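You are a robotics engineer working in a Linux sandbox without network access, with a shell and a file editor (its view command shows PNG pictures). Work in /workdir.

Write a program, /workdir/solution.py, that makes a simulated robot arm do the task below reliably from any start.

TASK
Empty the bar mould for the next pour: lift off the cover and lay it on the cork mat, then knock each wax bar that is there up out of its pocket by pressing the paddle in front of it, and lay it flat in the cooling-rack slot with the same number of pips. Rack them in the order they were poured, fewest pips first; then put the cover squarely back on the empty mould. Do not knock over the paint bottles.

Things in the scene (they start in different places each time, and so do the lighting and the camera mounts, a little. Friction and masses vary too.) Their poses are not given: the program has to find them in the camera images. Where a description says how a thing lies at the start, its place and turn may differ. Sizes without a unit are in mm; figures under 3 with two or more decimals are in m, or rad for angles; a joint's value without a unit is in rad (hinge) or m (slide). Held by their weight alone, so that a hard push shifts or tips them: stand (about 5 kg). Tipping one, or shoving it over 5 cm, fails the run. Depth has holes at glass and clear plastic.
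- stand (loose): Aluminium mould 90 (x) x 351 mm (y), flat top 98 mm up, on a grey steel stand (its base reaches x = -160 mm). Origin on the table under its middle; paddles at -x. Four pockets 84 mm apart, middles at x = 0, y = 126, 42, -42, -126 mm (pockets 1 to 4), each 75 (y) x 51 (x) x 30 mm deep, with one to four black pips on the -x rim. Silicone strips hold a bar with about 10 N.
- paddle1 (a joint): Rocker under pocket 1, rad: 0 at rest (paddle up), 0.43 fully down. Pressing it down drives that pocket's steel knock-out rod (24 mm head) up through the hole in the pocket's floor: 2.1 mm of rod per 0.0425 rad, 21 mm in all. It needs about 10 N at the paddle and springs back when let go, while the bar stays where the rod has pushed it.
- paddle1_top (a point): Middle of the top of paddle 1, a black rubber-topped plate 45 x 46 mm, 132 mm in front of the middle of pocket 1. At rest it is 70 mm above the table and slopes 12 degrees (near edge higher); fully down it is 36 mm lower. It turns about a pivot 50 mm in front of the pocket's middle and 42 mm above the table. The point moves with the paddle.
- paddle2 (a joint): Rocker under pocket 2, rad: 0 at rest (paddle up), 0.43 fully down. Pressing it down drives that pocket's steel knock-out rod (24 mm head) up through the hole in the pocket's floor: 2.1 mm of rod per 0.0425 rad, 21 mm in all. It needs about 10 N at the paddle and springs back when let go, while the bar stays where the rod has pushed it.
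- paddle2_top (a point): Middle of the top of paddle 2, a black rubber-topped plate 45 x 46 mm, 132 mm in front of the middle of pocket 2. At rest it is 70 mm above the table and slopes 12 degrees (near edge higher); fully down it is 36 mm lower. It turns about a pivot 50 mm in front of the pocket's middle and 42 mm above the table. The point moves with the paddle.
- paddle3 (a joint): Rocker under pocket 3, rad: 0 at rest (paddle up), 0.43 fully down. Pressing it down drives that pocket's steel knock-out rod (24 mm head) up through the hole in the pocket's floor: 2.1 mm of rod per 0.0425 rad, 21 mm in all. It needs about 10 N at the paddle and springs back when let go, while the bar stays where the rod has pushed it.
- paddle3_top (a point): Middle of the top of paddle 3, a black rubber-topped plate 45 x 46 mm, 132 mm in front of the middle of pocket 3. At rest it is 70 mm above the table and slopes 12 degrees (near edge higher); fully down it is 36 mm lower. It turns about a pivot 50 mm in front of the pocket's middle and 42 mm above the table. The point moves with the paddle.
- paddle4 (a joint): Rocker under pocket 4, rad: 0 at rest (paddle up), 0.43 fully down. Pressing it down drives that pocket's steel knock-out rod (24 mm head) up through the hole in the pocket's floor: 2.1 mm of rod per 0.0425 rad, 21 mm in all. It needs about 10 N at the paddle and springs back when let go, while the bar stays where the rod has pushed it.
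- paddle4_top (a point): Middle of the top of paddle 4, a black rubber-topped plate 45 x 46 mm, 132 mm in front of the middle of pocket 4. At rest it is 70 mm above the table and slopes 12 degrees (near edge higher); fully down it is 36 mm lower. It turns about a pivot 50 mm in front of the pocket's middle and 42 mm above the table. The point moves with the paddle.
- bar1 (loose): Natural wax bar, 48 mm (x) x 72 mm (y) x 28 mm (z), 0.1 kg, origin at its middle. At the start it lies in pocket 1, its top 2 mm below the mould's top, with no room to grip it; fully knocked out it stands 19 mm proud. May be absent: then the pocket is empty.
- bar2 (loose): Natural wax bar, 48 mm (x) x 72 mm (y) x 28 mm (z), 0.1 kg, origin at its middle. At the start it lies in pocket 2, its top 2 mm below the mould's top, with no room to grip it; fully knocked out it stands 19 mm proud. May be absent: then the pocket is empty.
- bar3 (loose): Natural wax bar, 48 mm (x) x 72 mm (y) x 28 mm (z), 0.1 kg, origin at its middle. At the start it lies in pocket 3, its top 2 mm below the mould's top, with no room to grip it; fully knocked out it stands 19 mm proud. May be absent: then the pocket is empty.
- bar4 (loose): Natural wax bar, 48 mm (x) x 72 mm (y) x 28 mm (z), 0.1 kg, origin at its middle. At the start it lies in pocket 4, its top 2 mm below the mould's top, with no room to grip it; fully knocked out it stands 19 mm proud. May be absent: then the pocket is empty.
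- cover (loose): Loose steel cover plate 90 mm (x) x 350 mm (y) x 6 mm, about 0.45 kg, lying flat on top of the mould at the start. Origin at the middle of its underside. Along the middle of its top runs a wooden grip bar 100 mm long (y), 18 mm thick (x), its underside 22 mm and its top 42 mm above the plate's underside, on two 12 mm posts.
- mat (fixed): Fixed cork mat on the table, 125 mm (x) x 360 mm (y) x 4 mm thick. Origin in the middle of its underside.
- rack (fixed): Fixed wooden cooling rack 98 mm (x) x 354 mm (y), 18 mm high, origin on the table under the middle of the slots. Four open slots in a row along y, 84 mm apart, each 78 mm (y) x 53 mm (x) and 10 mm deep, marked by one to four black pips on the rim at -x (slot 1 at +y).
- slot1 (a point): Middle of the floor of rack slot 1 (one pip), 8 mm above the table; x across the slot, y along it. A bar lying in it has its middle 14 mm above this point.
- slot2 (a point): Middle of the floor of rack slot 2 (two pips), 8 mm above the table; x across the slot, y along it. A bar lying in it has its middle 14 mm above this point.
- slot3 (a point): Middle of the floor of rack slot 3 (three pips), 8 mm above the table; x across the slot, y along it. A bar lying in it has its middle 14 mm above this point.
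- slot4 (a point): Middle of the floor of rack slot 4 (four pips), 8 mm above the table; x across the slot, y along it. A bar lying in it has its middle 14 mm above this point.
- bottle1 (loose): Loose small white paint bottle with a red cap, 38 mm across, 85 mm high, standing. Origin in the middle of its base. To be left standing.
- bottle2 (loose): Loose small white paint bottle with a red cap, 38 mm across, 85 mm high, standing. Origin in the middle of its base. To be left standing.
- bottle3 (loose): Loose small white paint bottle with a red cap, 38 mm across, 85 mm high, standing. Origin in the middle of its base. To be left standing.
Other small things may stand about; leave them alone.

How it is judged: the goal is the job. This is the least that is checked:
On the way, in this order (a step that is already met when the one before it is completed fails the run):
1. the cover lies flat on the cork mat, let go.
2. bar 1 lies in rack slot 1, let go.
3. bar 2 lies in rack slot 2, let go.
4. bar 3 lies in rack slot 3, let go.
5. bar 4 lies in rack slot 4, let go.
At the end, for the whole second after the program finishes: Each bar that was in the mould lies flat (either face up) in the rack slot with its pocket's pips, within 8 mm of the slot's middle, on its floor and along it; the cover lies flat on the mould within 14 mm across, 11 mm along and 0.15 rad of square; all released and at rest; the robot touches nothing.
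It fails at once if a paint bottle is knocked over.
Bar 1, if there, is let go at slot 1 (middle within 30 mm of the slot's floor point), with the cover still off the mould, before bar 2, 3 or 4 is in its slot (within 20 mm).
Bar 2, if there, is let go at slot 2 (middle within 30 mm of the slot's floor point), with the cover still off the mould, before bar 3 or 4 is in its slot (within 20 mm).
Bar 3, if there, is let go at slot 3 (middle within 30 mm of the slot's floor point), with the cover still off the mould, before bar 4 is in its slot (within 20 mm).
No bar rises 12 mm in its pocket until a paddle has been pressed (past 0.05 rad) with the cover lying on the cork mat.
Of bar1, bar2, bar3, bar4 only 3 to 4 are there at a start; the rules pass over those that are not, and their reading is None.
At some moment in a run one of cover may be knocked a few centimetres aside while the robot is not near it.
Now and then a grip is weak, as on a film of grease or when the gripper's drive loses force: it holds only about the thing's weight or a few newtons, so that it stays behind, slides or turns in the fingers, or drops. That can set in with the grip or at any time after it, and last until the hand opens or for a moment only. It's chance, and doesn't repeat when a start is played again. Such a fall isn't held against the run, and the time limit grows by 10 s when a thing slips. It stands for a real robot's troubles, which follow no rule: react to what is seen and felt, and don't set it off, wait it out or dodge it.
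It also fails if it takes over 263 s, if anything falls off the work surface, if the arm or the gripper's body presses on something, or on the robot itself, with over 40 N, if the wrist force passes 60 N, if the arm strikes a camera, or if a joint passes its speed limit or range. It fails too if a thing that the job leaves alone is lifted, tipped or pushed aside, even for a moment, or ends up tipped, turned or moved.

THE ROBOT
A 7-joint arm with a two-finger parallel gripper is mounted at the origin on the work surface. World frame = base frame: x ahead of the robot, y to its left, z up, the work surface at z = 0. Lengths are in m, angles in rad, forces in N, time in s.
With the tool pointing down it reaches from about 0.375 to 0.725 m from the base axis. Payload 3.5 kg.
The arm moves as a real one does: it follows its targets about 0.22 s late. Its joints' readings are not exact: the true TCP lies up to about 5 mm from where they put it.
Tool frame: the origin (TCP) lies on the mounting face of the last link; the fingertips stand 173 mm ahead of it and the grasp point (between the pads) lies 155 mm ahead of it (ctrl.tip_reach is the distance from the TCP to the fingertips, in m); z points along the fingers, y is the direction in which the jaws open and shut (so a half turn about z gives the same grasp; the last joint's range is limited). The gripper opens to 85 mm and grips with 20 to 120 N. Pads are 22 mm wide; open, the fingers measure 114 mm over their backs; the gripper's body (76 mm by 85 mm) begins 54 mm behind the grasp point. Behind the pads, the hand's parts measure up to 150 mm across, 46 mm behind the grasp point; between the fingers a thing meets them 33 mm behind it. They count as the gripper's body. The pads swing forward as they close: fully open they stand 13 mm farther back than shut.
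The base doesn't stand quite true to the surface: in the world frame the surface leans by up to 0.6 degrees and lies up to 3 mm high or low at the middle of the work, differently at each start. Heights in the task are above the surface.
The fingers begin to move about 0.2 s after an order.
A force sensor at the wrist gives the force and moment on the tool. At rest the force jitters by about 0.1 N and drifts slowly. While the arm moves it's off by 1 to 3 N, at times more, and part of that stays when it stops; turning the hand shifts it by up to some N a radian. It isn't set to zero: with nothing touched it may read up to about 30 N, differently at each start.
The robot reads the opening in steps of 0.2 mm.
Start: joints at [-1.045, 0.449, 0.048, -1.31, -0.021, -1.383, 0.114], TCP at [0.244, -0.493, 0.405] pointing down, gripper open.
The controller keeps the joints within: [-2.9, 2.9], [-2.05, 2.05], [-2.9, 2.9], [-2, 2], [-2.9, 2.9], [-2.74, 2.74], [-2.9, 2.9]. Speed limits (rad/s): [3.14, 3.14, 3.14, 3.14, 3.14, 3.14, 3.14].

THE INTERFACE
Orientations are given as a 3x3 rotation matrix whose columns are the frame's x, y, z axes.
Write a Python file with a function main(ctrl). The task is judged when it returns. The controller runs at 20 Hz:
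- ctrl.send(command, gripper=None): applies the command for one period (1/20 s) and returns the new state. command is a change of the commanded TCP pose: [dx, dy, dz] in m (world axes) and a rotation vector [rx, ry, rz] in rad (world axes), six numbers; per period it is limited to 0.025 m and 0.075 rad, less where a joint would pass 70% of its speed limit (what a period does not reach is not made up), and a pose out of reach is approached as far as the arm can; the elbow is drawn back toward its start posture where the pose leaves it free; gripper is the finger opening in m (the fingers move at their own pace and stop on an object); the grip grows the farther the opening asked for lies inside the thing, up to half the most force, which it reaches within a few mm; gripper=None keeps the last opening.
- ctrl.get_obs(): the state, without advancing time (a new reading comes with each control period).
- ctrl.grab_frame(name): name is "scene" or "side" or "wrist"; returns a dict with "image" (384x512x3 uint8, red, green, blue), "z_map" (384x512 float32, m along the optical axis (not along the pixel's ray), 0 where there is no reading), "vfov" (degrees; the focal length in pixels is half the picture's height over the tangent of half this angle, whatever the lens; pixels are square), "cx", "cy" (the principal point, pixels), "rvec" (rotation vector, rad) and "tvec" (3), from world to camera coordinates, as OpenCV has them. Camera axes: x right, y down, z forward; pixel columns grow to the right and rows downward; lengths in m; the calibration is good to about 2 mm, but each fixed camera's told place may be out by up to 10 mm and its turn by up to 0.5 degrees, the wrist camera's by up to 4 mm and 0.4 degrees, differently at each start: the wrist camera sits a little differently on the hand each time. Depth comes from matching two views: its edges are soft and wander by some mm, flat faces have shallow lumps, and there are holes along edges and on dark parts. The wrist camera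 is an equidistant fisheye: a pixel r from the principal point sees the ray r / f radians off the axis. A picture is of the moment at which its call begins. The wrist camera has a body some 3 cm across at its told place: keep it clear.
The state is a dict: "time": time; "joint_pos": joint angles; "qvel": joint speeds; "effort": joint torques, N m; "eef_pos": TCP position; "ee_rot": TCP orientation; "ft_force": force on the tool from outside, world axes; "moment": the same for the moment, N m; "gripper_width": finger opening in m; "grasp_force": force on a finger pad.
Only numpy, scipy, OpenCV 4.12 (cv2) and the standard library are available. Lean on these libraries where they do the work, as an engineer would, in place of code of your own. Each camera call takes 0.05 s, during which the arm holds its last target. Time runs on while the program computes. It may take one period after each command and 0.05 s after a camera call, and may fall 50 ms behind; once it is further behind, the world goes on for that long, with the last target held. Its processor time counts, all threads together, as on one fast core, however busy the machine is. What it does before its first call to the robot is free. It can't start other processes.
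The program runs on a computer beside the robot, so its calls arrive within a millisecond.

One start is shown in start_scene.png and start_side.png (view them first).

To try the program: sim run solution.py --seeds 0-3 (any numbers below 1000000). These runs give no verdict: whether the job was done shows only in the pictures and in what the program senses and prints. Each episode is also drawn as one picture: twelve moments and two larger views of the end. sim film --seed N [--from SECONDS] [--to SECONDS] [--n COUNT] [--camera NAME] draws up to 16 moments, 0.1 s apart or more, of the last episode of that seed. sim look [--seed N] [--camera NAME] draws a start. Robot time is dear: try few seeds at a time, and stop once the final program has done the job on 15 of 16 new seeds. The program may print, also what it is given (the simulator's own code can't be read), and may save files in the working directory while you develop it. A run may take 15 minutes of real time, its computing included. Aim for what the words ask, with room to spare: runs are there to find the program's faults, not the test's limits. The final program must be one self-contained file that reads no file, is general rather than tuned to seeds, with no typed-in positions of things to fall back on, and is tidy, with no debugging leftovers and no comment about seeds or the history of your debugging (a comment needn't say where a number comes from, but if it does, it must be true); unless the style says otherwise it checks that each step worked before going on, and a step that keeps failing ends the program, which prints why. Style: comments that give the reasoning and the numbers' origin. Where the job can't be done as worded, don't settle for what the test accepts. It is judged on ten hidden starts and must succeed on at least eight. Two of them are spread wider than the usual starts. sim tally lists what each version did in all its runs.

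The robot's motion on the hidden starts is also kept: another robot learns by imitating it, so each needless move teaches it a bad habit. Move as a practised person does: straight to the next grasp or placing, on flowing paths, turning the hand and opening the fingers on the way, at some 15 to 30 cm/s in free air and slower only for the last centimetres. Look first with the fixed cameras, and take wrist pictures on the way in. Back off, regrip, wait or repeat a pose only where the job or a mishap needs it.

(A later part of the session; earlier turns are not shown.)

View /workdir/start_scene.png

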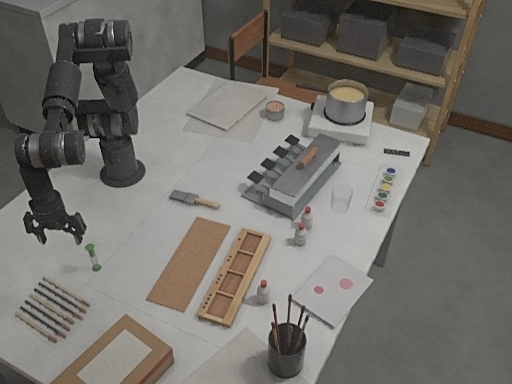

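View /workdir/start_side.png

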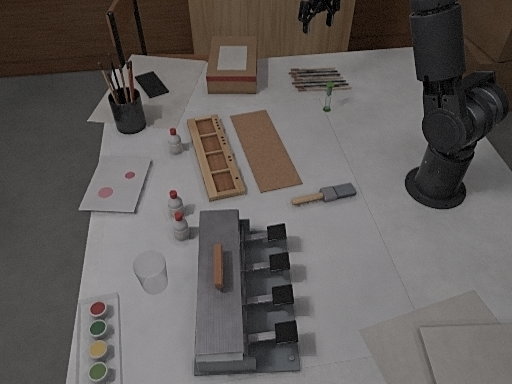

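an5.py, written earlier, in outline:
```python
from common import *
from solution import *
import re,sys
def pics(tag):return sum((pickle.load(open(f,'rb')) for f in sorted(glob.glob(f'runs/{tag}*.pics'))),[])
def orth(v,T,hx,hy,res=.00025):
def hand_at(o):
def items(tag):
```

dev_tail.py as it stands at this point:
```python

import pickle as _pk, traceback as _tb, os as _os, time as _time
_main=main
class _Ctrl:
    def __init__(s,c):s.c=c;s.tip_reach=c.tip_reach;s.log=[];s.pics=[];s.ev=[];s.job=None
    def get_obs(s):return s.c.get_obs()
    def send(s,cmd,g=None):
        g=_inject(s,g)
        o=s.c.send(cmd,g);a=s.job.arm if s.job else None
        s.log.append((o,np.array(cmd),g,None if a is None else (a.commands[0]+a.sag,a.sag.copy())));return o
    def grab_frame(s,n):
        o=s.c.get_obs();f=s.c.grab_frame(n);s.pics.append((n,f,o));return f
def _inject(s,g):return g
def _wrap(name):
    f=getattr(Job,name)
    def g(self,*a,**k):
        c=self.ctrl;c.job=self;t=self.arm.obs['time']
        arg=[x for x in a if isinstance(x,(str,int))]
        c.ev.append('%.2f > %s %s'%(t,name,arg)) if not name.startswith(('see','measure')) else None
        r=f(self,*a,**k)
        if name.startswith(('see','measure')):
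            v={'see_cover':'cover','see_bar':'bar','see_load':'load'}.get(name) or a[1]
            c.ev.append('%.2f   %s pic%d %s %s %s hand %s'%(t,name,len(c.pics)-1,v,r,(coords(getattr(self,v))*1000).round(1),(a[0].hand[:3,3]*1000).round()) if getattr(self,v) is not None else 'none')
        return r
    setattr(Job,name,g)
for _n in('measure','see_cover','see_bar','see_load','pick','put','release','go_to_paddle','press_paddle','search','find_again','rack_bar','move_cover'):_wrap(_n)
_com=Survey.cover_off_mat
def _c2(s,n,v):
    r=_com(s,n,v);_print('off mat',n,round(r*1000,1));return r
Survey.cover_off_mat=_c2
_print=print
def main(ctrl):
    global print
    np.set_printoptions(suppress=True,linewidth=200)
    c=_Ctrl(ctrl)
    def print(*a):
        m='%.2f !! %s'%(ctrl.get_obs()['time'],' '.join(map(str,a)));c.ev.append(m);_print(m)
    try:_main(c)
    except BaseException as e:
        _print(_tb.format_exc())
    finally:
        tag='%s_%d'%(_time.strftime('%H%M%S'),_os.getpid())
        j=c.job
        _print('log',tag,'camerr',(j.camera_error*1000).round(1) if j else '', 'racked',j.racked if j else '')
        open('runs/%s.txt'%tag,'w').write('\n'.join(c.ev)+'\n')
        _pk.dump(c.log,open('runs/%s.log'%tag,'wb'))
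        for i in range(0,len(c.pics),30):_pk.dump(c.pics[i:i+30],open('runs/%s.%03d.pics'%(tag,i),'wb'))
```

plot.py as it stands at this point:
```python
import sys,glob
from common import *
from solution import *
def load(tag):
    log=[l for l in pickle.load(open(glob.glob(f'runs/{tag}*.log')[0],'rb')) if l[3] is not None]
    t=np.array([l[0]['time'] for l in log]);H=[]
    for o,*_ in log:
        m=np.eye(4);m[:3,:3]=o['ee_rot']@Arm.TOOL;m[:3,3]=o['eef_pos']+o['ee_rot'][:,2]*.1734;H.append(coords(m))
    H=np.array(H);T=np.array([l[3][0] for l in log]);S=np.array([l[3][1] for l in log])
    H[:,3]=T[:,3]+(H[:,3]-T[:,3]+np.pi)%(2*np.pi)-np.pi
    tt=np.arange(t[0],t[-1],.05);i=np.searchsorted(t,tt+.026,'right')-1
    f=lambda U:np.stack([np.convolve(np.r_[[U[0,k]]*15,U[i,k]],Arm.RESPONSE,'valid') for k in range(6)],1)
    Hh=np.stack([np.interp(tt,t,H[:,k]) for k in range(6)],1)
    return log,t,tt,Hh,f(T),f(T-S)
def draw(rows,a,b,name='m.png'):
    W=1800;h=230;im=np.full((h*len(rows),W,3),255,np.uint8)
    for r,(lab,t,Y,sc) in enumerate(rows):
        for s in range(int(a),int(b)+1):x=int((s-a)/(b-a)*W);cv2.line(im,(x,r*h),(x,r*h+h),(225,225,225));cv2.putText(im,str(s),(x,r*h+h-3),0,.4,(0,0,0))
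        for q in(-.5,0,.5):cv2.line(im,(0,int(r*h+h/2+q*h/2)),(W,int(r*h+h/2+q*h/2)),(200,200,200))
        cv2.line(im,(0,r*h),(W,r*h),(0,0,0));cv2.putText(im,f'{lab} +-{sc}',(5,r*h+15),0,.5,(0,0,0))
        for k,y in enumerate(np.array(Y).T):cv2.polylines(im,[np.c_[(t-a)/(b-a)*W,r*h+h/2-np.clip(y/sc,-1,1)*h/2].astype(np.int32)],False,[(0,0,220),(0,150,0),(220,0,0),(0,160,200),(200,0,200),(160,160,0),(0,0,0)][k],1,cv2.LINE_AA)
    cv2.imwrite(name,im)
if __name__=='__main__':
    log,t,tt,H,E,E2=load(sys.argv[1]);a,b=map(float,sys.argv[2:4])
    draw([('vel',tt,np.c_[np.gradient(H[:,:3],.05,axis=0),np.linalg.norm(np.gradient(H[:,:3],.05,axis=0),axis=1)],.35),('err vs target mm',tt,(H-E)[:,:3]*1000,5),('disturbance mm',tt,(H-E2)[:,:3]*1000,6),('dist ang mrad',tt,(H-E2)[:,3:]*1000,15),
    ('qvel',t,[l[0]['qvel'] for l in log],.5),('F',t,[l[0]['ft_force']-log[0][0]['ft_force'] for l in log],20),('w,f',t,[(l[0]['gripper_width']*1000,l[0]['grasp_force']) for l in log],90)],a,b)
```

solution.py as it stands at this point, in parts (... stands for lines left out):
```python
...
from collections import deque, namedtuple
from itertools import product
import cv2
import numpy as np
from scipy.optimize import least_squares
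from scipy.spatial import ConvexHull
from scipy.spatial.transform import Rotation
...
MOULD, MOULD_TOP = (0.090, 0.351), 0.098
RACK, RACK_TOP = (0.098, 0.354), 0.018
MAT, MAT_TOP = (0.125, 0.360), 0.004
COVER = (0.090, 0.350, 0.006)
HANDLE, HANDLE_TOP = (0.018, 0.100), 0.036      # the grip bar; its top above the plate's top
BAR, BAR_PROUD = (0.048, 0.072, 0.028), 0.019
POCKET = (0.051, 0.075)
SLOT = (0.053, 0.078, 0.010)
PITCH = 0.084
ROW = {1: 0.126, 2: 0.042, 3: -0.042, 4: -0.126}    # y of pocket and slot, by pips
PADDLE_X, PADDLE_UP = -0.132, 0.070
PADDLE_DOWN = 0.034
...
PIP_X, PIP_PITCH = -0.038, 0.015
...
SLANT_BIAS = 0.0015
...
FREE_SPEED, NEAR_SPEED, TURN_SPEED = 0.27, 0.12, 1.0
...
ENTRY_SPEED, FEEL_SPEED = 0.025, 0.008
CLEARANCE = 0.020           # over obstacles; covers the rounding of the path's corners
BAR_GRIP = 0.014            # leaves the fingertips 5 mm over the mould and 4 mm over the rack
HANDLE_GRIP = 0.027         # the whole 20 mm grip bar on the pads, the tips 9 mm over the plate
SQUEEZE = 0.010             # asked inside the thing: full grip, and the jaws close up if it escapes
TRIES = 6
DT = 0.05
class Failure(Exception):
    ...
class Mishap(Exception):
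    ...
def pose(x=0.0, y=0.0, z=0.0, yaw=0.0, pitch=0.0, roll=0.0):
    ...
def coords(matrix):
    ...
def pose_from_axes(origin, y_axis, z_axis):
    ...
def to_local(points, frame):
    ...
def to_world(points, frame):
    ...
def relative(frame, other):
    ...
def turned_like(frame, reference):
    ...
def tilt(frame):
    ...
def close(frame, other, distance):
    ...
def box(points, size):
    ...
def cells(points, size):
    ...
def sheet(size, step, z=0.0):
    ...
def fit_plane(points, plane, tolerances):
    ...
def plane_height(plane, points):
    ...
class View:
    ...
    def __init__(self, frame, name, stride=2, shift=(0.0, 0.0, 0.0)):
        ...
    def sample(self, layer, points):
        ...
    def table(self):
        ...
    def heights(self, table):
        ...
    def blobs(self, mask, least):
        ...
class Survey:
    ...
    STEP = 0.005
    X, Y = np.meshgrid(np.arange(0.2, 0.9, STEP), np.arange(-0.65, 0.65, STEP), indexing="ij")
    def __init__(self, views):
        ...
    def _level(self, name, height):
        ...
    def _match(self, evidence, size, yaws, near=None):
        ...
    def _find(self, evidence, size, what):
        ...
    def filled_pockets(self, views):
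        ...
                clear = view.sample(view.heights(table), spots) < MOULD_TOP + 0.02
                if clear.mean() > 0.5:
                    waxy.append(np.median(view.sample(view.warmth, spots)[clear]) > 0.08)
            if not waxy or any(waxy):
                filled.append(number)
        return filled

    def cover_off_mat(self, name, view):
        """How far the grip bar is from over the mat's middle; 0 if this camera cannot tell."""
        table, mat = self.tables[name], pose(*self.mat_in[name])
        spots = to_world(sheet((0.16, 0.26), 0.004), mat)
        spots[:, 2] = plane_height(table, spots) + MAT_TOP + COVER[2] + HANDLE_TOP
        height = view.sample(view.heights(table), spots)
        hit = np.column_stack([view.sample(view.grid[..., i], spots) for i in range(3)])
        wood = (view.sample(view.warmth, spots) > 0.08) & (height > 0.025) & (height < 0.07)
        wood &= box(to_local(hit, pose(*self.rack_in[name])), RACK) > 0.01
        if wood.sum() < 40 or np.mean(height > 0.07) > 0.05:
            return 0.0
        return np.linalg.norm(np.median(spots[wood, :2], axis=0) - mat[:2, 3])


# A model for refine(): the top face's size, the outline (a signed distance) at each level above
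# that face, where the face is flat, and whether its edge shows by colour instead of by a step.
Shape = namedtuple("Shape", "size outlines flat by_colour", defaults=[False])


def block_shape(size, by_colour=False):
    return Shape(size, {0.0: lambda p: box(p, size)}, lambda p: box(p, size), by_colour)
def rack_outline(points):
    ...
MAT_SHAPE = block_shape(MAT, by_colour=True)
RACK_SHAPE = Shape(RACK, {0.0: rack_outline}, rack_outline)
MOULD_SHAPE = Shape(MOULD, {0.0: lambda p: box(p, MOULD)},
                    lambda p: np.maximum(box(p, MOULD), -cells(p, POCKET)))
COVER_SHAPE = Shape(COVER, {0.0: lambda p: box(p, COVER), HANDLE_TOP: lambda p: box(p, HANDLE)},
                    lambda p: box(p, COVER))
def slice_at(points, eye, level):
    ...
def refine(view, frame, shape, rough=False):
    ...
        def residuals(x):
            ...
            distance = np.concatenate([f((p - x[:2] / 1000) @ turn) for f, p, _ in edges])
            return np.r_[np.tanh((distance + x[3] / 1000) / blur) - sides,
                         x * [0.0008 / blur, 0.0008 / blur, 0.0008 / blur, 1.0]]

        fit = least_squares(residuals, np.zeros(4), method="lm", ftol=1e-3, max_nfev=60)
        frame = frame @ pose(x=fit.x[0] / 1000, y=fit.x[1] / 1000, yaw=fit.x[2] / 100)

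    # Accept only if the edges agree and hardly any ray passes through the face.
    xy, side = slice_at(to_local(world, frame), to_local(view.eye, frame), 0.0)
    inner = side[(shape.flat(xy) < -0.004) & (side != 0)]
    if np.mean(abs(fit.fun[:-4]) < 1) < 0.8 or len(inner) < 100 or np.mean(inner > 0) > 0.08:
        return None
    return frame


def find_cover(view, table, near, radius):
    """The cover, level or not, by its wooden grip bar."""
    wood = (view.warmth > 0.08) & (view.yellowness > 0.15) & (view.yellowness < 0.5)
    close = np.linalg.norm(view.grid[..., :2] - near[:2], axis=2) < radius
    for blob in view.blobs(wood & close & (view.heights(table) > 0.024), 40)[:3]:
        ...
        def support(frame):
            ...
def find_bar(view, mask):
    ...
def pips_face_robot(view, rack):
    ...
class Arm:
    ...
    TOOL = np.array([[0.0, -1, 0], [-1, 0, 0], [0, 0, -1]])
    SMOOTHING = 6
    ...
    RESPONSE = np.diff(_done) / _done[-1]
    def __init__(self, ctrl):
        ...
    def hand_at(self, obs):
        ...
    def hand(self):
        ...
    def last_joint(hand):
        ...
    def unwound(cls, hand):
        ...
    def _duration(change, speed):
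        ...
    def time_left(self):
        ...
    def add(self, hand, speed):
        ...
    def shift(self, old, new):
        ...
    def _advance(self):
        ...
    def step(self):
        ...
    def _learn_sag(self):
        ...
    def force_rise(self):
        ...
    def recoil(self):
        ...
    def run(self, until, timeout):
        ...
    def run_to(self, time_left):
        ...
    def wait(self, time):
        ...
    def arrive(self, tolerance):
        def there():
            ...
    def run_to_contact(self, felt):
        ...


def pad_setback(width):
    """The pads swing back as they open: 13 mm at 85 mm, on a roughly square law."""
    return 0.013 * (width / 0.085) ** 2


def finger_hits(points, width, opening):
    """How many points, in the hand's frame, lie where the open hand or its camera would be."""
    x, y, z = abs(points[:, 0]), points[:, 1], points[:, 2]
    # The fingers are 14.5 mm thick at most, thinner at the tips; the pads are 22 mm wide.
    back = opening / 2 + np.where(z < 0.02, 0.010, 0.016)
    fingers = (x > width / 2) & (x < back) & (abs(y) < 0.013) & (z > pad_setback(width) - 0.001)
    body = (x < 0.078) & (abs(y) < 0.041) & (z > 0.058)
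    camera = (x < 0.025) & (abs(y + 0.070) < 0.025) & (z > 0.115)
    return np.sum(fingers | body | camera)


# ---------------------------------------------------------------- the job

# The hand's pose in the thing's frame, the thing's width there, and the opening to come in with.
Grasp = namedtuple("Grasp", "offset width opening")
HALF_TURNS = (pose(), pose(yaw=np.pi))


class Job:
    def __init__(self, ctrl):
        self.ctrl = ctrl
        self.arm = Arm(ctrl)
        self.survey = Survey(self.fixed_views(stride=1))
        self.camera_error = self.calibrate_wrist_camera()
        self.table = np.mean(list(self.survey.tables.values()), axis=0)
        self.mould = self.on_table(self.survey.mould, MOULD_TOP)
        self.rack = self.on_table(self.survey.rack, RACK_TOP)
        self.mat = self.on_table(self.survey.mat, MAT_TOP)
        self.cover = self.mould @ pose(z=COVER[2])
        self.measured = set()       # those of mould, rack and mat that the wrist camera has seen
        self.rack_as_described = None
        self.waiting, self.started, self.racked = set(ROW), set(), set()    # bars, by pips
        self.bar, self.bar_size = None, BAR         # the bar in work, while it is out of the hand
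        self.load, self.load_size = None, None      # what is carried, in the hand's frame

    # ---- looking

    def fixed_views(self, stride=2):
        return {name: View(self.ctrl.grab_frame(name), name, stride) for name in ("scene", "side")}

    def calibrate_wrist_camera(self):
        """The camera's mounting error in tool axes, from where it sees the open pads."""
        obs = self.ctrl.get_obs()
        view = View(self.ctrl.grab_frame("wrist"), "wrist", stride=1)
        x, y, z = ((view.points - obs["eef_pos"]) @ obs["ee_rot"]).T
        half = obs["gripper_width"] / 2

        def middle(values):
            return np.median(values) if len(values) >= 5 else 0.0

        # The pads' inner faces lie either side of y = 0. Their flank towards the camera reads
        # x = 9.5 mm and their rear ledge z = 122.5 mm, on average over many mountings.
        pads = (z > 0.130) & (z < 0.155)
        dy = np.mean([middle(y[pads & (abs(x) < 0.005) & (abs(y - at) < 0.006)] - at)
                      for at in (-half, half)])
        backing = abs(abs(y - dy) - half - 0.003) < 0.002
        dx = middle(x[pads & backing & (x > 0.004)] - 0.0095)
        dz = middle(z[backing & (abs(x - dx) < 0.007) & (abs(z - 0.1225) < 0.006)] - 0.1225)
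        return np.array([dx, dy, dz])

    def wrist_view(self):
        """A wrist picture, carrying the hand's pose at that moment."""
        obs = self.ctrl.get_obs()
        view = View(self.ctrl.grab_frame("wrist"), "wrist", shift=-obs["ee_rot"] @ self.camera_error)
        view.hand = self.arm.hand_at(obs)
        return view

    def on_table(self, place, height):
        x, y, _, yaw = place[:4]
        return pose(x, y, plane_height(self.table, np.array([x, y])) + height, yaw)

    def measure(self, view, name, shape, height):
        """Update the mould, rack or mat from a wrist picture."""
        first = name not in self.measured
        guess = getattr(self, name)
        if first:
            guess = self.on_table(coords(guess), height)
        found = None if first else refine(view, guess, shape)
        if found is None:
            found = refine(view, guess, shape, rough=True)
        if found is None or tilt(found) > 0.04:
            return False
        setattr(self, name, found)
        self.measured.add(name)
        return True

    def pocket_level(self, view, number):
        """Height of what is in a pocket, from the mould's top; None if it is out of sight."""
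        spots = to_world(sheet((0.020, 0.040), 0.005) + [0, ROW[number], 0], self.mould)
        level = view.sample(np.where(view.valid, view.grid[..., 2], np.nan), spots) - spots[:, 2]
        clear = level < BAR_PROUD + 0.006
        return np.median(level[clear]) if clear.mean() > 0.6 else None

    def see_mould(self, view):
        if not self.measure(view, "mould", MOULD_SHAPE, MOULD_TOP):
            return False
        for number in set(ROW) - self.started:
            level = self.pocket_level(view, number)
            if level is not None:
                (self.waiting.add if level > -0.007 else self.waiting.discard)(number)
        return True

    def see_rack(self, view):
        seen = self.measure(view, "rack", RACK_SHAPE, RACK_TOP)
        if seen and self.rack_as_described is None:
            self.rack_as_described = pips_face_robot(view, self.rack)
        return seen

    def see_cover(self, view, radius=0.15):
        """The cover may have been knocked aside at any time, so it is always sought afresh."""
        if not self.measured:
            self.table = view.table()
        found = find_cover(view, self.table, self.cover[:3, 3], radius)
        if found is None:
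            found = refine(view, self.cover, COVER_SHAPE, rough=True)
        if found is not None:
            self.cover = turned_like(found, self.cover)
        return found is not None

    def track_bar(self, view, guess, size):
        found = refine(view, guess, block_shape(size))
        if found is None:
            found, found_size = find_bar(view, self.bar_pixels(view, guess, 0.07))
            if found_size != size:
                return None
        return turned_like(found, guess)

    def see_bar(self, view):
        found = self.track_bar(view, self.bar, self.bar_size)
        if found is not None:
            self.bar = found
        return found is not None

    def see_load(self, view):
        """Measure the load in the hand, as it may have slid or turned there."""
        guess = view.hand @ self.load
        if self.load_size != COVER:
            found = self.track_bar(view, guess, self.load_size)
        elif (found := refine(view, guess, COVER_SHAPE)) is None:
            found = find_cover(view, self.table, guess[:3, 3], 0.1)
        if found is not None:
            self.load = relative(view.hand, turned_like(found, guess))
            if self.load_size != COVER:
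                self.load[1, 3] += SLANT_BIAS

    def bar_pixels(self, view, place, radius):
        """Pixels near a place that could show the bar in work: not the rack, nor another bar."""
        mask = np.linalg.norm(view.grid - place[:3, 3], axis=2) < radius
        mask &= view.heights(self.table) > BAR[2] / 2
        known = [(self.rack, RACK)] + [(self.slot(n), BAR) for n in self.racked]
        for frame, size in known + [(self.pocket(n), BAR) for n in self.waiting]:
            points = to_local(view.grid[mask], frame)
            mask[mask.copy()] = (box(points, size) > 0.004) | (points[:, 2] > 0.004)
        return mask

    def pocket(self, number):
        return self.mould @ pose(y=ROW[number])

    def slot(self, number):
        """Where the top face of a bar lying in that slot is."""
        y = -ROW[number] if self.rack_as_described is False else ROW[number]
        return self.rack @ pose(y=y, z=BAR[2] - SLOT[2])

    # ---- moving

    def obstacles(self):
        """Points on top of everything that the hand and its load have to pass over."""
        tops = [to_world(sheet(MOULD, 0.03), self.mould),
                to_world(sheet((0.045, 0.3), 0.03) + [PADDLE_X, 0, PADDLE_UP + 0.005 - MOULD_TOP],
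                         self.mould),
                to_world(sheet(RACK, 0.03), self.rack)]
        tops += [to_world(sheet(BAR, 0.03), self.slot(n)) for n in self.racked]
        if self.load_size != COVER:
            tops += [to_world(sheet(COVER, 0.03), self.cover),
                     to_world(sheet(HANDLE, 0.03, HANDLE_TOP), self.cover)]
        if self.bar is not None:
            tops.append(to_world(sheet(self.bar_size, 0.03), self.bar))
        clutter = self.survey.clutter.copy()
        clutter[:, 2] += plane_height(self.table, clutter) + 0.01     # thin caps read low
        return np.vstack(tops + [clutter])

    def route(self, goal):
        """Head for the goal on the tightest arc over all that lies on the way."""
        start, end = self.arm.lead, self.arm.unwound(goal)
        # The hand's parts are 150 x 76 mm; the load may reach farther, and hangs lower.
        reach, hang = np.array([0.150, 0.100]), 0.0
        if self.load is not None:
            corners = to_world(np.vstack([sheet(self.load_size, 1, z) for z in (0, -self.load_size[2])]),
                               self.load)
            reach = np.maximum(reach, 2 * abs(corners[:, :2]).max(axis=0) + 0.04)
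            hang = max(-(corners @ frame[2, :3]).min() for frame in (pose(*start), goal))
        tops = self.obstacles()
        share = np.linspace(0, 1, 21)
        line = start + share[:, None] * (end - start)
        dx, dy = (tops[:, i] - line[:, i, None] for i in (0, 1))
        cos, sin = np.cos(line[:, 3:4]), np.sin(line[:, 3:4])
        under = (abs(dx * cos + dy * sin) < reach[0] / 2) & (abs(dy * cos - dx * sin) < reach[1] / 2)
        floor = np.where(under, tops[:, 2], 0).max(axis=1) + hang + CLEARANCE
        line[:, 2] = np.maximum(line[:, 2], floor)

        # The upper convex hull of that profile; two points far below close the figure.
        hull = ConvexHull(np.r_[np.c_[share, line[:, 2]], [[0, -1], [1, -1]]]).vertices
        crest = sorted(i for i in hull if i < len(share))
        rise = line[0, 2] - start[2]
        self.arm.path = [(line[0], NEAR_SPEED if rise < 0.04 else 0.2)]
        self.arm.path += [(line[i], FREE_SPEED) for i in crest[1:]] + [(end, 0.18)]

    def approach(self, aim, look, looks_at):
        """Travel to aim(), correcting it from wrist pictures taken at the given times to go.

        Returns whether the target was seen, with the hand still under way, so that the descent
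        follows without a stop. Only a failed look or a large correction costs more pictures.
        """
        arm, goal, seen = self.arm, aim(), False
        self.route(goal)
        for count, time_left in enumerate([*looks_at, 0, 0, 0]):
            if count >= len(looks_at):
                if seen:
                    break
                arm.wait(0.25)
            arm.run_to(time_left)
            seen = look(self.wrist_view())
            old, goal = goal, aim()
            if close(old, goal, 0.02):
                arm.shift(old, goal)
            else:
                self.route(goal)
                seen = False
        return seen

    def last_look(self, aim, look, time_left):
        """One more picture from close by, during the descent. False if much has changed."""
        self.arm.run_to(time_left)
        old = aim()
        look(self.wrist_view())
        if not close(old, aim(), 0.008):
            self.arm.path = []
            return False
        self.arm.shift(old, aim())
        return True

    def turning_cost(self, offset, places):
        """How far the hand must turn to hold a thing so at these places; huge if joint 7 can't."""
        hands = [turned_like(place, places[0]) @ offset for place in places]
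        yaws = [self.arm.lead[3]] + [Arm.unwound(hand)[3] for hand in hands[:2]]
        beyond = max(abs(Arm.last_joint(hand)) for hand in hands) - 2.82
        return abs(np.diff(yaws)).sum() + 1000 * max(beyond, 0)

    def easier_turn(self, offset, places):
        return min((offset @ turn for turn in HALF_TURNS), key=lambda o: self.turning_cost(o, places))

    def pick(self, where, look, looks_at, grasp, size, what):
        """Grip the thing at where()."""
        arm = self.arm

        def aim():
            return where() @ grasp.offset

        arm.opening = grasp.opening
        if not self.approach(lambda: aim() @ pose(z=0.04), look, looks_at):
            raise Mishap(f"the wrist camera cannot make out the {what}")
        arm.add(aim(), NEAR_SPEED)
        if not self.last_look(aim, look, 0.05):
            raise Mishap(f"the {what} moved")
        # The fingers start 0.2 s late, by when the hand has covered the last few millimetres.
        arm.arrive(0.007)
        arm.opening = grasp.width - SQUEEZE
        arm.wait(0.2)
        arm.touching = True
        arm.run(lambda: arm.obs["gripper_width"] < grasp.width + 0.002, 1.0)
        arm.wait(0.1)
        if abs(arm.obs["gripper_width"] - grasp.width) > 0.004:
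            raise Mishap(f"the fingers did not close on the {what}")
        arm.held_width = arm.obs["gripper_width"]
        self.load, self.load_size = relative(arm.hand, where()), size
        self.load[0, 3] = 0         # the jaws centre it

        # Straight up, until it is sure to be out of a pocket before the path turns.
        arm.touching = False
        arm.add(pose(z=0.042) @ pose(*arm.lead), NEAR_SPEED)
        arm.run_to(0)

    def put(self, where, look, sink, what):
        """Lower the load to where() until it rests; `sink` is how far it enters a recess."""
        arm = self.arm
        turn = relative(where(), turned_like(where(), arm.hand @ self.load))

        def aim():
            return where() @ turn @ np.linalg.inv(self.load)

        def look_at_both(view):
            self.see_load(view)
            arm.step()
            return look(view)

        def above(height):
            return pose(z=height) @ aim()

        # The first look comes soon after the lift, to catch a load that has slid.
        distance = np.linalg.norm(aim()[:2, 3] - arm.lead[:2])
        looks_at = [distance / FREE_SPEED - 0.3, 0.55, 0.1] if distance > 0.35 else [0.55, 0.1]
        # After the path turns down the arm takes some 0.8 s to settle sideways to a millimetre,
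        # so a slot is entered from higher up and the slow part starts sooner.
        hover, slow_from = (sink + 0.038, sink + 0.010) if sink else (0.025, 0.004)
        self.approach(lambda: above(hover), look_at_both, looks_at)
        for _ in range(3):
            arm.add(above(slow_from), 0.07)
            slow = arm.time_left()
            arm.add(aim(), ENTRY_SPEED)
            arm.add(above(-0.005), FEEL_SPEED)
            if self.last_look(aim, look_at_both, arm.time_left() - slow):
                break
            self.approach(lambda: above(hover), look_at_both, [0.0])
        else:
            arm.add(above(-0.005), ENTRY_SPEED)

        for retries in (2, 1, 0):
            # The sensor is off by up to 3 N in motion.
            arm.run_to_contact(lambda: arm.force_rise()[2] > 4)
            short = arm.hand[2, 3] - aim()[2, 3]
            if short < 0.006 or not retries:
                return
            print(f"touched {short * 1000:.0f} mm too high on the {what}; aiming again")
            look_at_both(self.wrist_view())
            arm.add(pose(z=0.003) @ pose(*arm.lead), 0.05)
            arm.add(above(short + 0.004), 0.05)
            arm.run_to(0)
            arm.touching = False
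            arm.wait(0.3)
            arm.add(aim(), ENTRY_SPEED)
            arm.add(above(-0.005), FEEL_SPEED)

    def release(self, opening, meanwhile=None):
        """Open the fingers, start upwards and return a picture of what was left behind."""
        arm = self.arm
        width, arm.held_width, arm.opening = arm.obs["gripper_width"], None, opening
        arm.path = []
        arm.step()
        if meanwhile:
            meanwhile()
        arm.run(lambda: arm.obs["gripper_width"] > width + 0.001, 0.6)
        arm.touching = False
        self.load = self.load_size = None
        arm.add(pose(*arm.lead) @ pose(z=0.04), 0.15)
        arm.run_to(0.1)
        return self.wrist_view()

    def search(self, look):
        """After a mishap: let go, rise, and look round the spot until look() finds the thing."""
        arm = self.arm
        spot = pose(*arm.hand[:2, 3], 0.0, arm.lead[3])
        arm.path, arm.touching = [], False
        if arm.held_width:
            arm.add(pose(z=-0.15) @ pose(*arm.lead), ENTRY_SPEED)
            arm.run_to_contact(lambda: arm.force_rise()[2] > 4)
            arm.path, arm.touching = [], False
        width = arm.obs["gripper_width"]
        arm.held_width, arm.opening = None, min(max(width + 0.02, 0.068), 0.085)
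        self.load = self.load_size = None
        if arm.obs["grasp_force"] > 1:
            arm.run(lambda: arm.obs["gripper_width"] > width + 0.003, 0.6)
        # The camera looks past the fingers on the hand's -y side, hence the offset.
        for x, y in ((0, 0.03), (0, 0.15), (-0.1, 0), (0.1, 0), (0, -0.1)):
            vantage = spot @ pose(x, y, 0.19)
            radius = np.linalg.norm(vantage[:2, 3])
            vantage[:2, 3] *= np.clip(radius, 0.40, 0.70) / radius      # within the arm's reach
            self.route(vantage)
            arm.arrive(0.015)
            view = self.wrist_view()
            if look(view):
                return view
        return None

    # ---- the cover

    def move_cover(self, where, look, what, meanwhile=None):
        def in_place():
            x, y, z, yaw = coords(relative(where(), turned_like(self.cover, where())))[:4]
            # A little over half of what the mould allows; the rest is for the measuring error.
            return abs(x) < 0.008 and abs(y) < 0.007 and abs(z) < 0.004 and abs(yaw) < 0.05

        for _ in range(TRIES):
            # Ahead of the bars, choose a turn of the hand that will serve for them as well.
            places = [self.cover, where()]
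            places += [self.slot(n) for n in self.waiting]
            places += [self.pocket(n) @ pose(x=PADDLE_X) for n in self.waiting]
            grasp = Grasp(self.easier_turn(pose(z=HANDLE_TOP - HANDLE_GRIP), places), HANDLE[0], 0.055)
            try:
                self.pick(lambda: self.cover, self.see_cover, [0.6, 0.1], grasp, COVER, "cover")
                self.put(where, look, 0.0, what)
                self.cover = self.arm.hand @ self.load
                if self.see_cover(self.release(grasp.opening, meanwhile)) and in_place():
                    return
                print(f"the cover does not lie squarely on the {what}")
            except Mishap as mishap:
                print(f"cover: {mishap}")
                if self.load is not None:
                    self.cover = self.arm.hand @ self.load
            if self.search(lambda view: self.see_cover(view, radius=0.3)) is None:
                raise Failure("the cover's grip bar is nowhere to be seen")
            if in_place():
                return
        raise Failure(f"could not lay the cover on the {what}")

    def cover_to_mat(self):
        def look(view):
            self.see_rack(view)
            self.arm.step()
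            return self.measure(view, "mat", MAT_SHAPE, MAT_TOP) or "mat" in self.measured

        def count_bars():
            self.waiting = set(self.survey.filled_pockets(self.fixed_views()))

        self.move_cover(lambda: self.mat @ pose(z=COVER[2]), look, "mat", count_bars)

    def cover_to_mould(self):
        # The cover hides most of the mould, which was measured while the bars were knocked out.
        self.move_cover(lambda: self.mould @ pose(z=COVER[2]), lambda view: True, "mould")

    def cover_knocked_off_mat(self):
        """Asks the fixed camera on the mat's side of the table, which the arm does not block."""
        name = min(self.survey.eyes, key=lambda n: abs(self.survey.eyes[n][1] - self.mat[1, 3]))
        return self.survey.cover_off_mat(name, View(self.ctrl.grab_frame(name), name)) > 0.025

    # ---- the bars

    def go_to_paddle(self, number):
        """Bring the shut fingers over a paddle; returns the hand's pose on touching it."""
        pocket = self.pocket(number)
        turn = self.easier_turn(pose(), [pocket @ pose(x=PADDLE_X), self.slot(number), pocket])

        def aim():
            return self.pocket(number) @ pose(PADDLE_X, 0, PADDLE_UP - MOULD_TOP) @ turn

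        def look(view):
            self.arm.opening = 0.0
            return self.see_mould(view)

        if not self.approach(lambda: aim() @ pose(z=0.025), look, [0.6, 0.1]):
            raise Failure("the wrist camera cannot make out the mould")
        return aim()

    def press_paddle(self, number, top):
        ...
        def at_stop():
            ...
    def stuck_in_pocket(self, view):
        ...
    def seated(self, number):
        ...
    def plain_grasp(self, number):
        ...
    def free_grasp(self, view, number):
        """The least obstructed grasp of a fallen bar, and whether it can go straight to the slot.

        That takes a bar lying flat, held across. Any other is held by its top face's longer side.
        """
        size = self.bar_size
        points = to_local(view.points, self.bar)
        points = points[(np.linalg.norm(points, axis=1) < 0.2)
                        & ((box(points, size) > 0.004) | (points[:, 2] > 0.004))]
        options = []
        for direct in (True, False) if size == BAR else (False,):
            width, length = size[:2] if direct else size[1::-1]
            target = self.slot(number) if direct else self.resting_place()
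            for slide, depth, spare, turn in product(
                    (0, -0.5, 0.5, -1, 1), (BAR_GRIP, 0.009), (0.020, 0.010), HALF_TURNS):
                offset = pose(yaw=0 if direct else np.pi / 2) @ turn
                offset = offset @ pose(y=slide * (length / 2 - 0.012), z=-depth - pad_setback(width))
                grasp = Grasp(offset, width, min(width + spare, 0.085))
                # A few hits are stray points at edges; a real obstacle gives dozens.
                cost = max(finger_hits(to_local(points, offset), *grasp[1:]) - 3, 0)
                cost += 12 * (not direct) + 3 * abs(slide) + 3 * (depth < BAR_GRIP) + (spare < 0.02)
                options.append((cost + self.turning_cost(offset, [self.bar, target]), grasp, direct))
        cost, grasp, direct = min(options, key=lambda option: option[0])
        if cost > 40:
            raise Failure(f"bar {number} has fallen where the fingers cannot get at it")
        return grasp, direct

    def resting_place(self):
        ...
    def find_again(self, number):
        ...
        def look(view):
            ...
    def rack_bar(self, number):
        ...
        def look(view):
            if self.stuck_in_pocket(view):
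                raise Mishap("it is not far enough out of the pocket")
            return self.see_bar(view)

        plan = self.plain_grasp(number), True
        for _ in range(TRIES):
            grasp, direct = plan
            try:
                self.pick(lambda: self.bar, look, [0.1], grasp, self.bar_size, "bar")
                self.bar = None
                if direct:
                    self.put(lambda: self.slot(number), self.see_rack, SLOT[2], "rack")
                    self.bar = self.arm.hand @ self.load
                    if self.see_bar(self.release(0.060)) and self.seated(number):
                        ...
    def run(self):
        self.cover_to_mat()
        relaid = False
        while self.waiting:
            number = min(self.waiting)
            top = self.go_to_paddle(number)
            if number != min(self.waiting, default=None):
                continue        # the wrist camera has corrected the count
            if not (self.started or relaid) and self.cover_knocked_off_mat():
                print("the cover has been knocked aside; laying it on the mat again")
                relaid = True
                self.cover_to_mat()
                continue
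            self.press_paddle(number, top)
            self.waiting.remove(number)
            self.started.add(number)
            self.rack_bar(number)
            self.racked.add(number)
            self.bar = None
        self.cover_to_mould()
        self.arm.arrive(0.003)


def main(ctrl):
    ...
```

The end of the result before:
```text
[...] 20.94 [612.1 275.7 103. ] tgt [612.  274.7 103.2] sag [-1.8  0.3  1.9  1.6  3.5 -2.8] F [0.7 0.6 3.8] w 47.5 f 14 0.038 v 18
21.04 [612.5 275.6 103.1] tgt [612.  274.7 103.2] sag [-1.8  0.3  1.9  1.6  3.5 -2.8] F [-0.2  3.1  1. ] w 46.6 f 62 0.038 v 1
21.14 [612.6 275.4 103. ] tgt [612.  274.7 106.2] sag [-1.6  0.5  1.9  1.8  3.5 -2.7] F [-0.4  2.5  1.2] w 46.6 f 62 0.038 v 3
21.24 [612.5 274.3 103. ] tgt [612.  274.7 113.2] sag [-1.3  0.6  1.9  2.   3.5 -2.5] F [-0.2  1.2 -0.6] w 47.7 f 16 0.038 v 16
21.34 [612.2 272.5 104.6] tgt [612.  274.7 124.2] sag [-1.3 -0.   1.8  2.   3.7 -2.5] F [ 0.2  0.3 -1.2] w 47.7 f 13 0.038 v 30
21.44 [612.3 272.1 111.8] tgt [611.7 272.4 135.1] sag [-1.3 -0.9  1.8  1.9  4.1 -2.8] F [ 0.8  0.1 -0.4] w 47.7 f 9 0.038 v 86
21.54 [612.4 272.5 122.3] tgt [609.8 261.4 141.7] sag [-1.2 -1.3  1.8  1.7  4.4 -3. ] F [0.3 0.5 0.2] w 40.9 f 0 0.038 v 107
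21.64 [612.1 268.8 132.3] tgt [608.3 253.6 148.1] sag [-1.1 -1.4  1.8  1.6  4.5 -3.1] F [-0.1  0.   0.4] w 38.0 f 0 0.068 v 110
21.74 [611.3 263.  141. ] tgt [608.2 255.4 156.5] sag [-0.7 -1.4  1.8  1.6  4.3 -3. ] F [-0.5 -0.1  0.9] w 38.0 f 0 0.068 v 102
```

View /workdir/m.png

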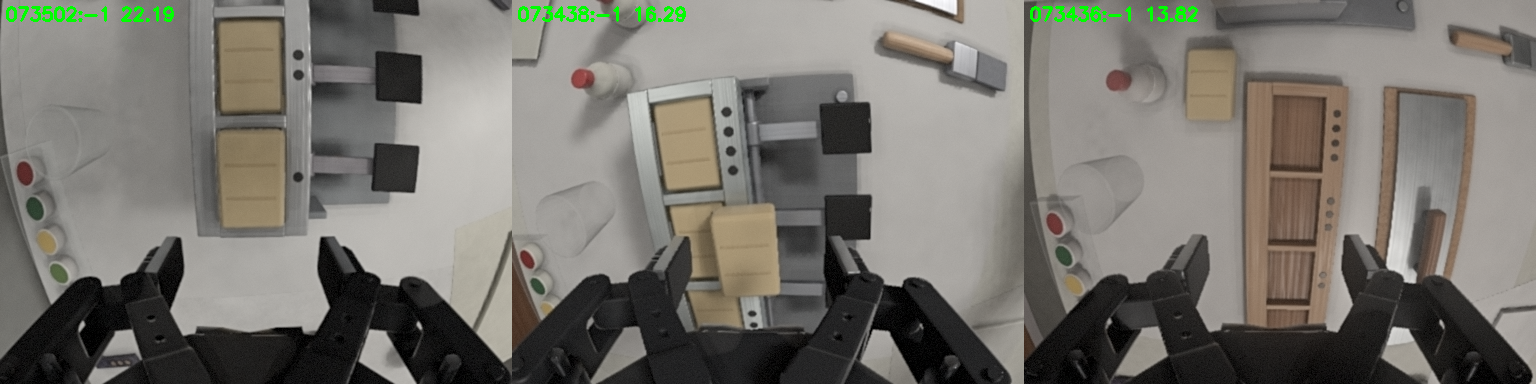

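```bash
cd /workdir; python3 - <<'E'
s=open('solution.py').read()
def rep(a,b):
    global s
    assert s.count(a)==1,a
    s=s.replace(a,b)
rep('''        points = to_local(view.points, self.bar)
        points = points[(np''','''        # The hand is in its own picture, with a fringe of stray depths round it.
        in_hand = to_local(view.grid, view.hand)
        own = view.valid & (box(in_hand, (0.16, 0.10)) < 0) & (in_hand[..., 2] > -0.004)
        own = cv2.dilate(own.astype(np.uint8), np.ones((7, 7), np.uint8)) > 0
        points = to_local(view.grid[view.valid & ~own], self.bar)
        points = points[(np''')
rep('''    # Accept only if the edges agree and hardly any ray passes through the face.
    xy, side = slice_at(to_local(world, frame), to_local(view.eye, frame), 0.0)
    inner = side[(shape.flat(xy) < -0.004) & (side != 0)]
    if np.mean(abs(fit.fun[:-4]) < 1) < 0.8 or len(inner) < 100 or np.mean(inner > 0) > 0.08:
        return None
    return frame
''','''    # Accept only if the edges agree, and each level is in view with hardly a ray passing through.
    for level, outline in {**shape.outlines, 0.0: shape.flat}.items():
        xy, side = slice_at(to_local(world, frame), to_local(view.eye, frame), level)
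        inner = side[(outline(xy) < -0.004) & (side != 0)]
        if len(inner) < (15 if level else 100) or np.mean(inner > 0) > (0.3 if level else 0.08):
            return None
    return frame if np.mean(abs(fit.fun[:-4]) < 1) > 0.8 else None
''')
a=s.index('    def cover_off_mat');b=s.index('# A model for refine')
s=s[:a]+'''    def cover_offset(self, name, view):
        """Where the grip bar is from the mat's middle (x, y); None if this camera cannot tell."""
        table, mat = self.tables[name], pose(*self.mat_in[name])
        spots = to_world(sheet((0.24, 0.32), 0.004), mat)
        spots[:, 2] = plane_height(table, spots) + MAT_TOP + COVER[2] + HANDLE_TOP
        height = view.sample(view.heights(table), spots)
        hit = np.column_stack([view.sample(view.grid[..., i], spots) for i in range(3)])
        wood = (view.sample(view.warmth, spots) > 0.08) & (height > 0.025) & (height < 0.07)
        wood &= box(to_local(hit, pose(*self.rack_in[name])), RACK) > 0.015
        if wood.sum() < 40:
            return None
        return np.median(spots[wood, :2], axis=0) - mat[:2, 3]


'''+s[b:]
a=s.index('    def cover_knocked_off_mat');b=s.index('    # ---- the bars')
s=s[:a]+'''    def check_cover(self):
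        """Ask the fixed camera on the mat's side, which the arm does not block, where the cover is.

        Returns whether it has been knocked aside, by more than that camera could be out.
        """
        name = min(self.survey.eyes, key=lambda n: abs(self.survey.eyes[n][1] - self.mat[1, 3]))
        offset = self.survey.cover_offset(name, View(self.ctrl.grab_frame(name), name))
        if offset is None or np.linalg.norm(offset) < 0.025:
            return False
        self.cover = self.cover.copy()
        self.cover[:2, 3] = self.mat[:2, 3] + offset
        return True

'''+s[b:]
rep("self.cover_knocked_off_mat()","self.check_cover()")
rep('''                    if self.see_bar(self.release(0.060)) and self.seated(number):''','''                    # After the last bar the hand goes straight on to wherever the cover now is.
                    view = self.release(0.060, None if self.waiting else self.check_cover)
                    if self.see_bar(view) and self.seated(number):''')
rep('''def finger_hits''','''def lean_out(place, axis, most):
    """A lean of the hand about one of the place's axes that keeps the wrist far enough out.

    Low down, the elbow meets its stop 0.41 m from the base; the wrist is about 0.27 m up the hand.
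    """
    radius = np.linalg.norm(place[:2, 3])
    outwards = np.cross(place[:3, axis], [0, 0, 1])[:2] @ place[:2, 3] / radius
    angle = max(0.42 - radius, 0) * outwards / (0.27 * max(outwards ** 2, 0.1))
    return pose(**{("roll", "pitch")[axis]: np.clip(angle, -most, most)})


def finger_hits''')
rep('''            grasp = Grasp(self.easier_turn(pose(z=HANDLE_TOP - HANDLE_GRIP), places), HANDLE[0], 0.055)
''','''            inner = min(places[:2], key=lambda place: np.linalg.norm(place[:2, 3]))
            offset = pose(z=HANDLE_TOP - HANDLE_GRIP) @ lean_out(turned_like(inner, self.cover), 0, 0.4)
            grasp = Grasp(self.easier_turn(offset, places), HANDLE[0], 0.055)
''')
rep('''        pocket = self.pocket(number)
        turn = self.easier_turn(pose(), [pocket @ pose(x=PADDLE_X), self.slot(number), pocket])
''','''        paddle = self.pocket(number) @ pose(x=PADDLE_X)
        turn = self.easier_turn(lean_out(paddle, 1, 0.15), [paddle, self.slot(number)])
''')
open('solution.py','w').write(s)
s=open('dev_tail.py').read()
rep("_com=Survey.cover_off_mat","_com=Survey.cover_offset");rep("Survey.cover_off_mat=","Survey.cover_offset=");rep("round(r*1000,1)","r if r is None else (r*1000).round()")
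open('dev_tail.py','w').write(s)
E
python3 - <<'E'
import sys;sys.path.insert(0,'/workdir')
from an5 import *
for tag in('072910','073021','072915','072935','073647'):
    n=ok=0
    for name,i,v,T in items(tag):
        if name=='cover' or name=='load' and to_local(T[:3,3],v.hand)[2]<0:
            n+=1;r=refine(v,T,COVER_SHAPE)
            if r is None:print(tag,name,i,'rejected')
    log=pickle.load(open(glob.glob(f'runs/{tag}*.log')[0],'rb'));Q=np.array([l[0]['joint_pos'] for l in log]);k=Q[:,3].argmin();p=log[k][0]['eef_pos'];print(tag,n,Q.min(0),Q.max(0),np.hypot(*p[:2]),p[2])
E
(cat solution.py dev_tail.py inj.py; echo "_COVER=False;_WHEN=(.6,2.0)") > dev_drop.py; time sim run dev_drop.py --seeds 8-11
```

```text
072910 16 [-1.0425  0.3504 -0.1155 -1.9498 -0.1579 -1.3808  0.1145] [ 0.8456  1.0178  0.1589 -0.8627  0.0881 -0.7191  2.5508] 0.42691073448950023 0.20558603356248664
073021 cover 3 rejected
073021 cover 54 rejected
073021 cover 55 rejected
073021 18 [-1.0426  0.1994 -0.0252 -1.8645 -0.1462 -1.4305  0.1144] [ 0.6589  1.0339  0.2471 -0.8256  0.0209 -0.7923  2.5154] 0.46031398654135774 0.2105214580928301
072915 cover 3 rejected
072915 cover 4 rejected
072915 cover 51 rejected
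072915 16 [-1.0466  0.107  -0.1045 -1.9685 -0.192  -1.3808  0.1143] [ 0.8421  0.9712  0.3292 -0.9413  0.0787 -0.7981  2.3872] 0.4031931722414923 0.2656884917175567
072935 20 [-1.0426  0.3116 -0.1464 -1.9687 -0.1268 -1.3819  0.1145] [ 0.6378  1.0188  0.1561 -0.8517  0.1023 -0.7369  2.3428] 0.4142448238276068 0.2084620659754823
073647 cover 69 rejected
073647 cover 71 rejected
073647 20 [-1.0425  0.3069 -0.2489 -1.9899 -0.1213 -1.4532  0.1145] [ 1.132   0.9446  0.175  -0.7685  0.1264 -0.6839  2.6147] 0.41188064053031254 0.19759005444465116
seed 8: ran (68.01 s, 0.36 s of it while the program computed)
  peaks (forces smoothed over 0.04 s; joint_speed as a share of its limit): {'wrist_N': 23.74, 'joint_speed': 0.29}
  printed:
    off mat scene [ -0. -10.]
    15.86 !! INJECT [535.  40. 131.]
    16.46 !! bar 1: it slipped out of the fingers
    27.96 !! bar 2: it slipped out of the fingers
    31.71 !! INJECT [541.  -2. 123.]
    32.26 !! bar 2: it slipped out of the fingers
    45.36 !! INJECT [ 527. -163.   98.]
    45.91 !! bar 3: it slipped out of the fingers
    52.56 !! INJECT [592.  44. 134.]
    53.11 !! bar 4: it slipped out of the fingers
    off mat scene None
    66.56 !! done: the bars are racked and the cover is back on the mould
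    log 074356_7012 camerr [-1.1 -1.5 -0. ] racked {1, 2, 3, 4}
seed 9: ran (63.73 s, 0.38 s of it while the program computed)
  peaks (forces smoothed over 0.04 s; joint_speed as a share of its limit): {'wrist_N': 16.91, 'joint_speed': 0.6}
  printed:
    off mat side [3. 1.]
    12.26 !! bar 1: it slipped out of the fingers
    16.16 !! INJECT [594. 315.  88.]
    16.71 !! bar 1: it slipped out of the fingers
    24.51 !! INJECT [624.  -9. 135.]
    25.06 !! bar 3: it slipped out of the fingers
    48.36 !! INJECT [ 635. -120.  138.]
    48.91 !! bar 4: it slipped out of the fingers
    off mat side [-32. -35.]
    62.31 !! done: the bars are racked and the cover is back on the mould
    log 074324_7018 camerr [ 0.8  1.3 -1.4] racked {1, 3, 4}
seed 10: ran (63.03 s, 0.33 s of it while the program computed)
  peaks (forces smoothed over 0.04 s; joint_speed as a share of its limit): {'wrist_N': 21.08, 'joint_speed': 0.33}
  printed:
    off mat scene [ 3. -8.]
    15.06 !! INJECT [538. -68. 126.]
    15.61 !! bar 2: it slipped out of the fingers
    26.76 !! INJECT [576.  -0. 138.]
    27.36 !! bar 3: it slipped out of the fingers
    31.46 !! bar 3: it slipped out of the fingers
    41.56 !! bar 3: it slipped out of the fingers
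    53.81 !! INJECT [ 530. -304.   87.]
    54.36 !! bar 4: it slipped out of the fingers
    61.61 !! done: the bars are racked and the cover is back on the mould
    log 074235_7017 camerr [-1.5 -2.7  1.4] racked {2, 3, 4}
seed 11: ran (60.12 s, 0.37 s of it while the program computed)
  peaks (forces smoothed over 0.04 s; joint_speed as a share of its limit): {'wrist_N': 20.34, 'joint_speed': 0.4}
  printed:
    off mat scene [2. 0.]
    16.33 !! INJECT [586.  61. 130.]
    16.93 !! bar 1: it slipped out of the fingers
    28.63 !! INJECT [584. 134. 132.]
    29.18 !! bar 2: it slipped out of the fingers
    32.93 !! bar 2: it slipped out of the fingers
    46.03 !! INJECT [ 584. -196.   95.]
    46.63 !! bar 4: it slipped out of the fingers
    off mat scene [-11.  27.]
    58.68 !! done: the bars are racked and the cover is back on the mould
    log 074327_7019 camerr [-3.1  0.8  2. ] racked {1, 2, 4}
seed 8 drawn, picture: /workdir/pics/film_28_8.png
seed 9 drawn, picture: /workdir/pics/film_28_9.png
seed 10 drawn, picture: /workdir/pics/film_28_10.png
seed 11 drawn, picture: /workdir/pics/film_28_11.png
4 run

real	6m5.417s
user	0m0.062s
sys	0m0.009s
```

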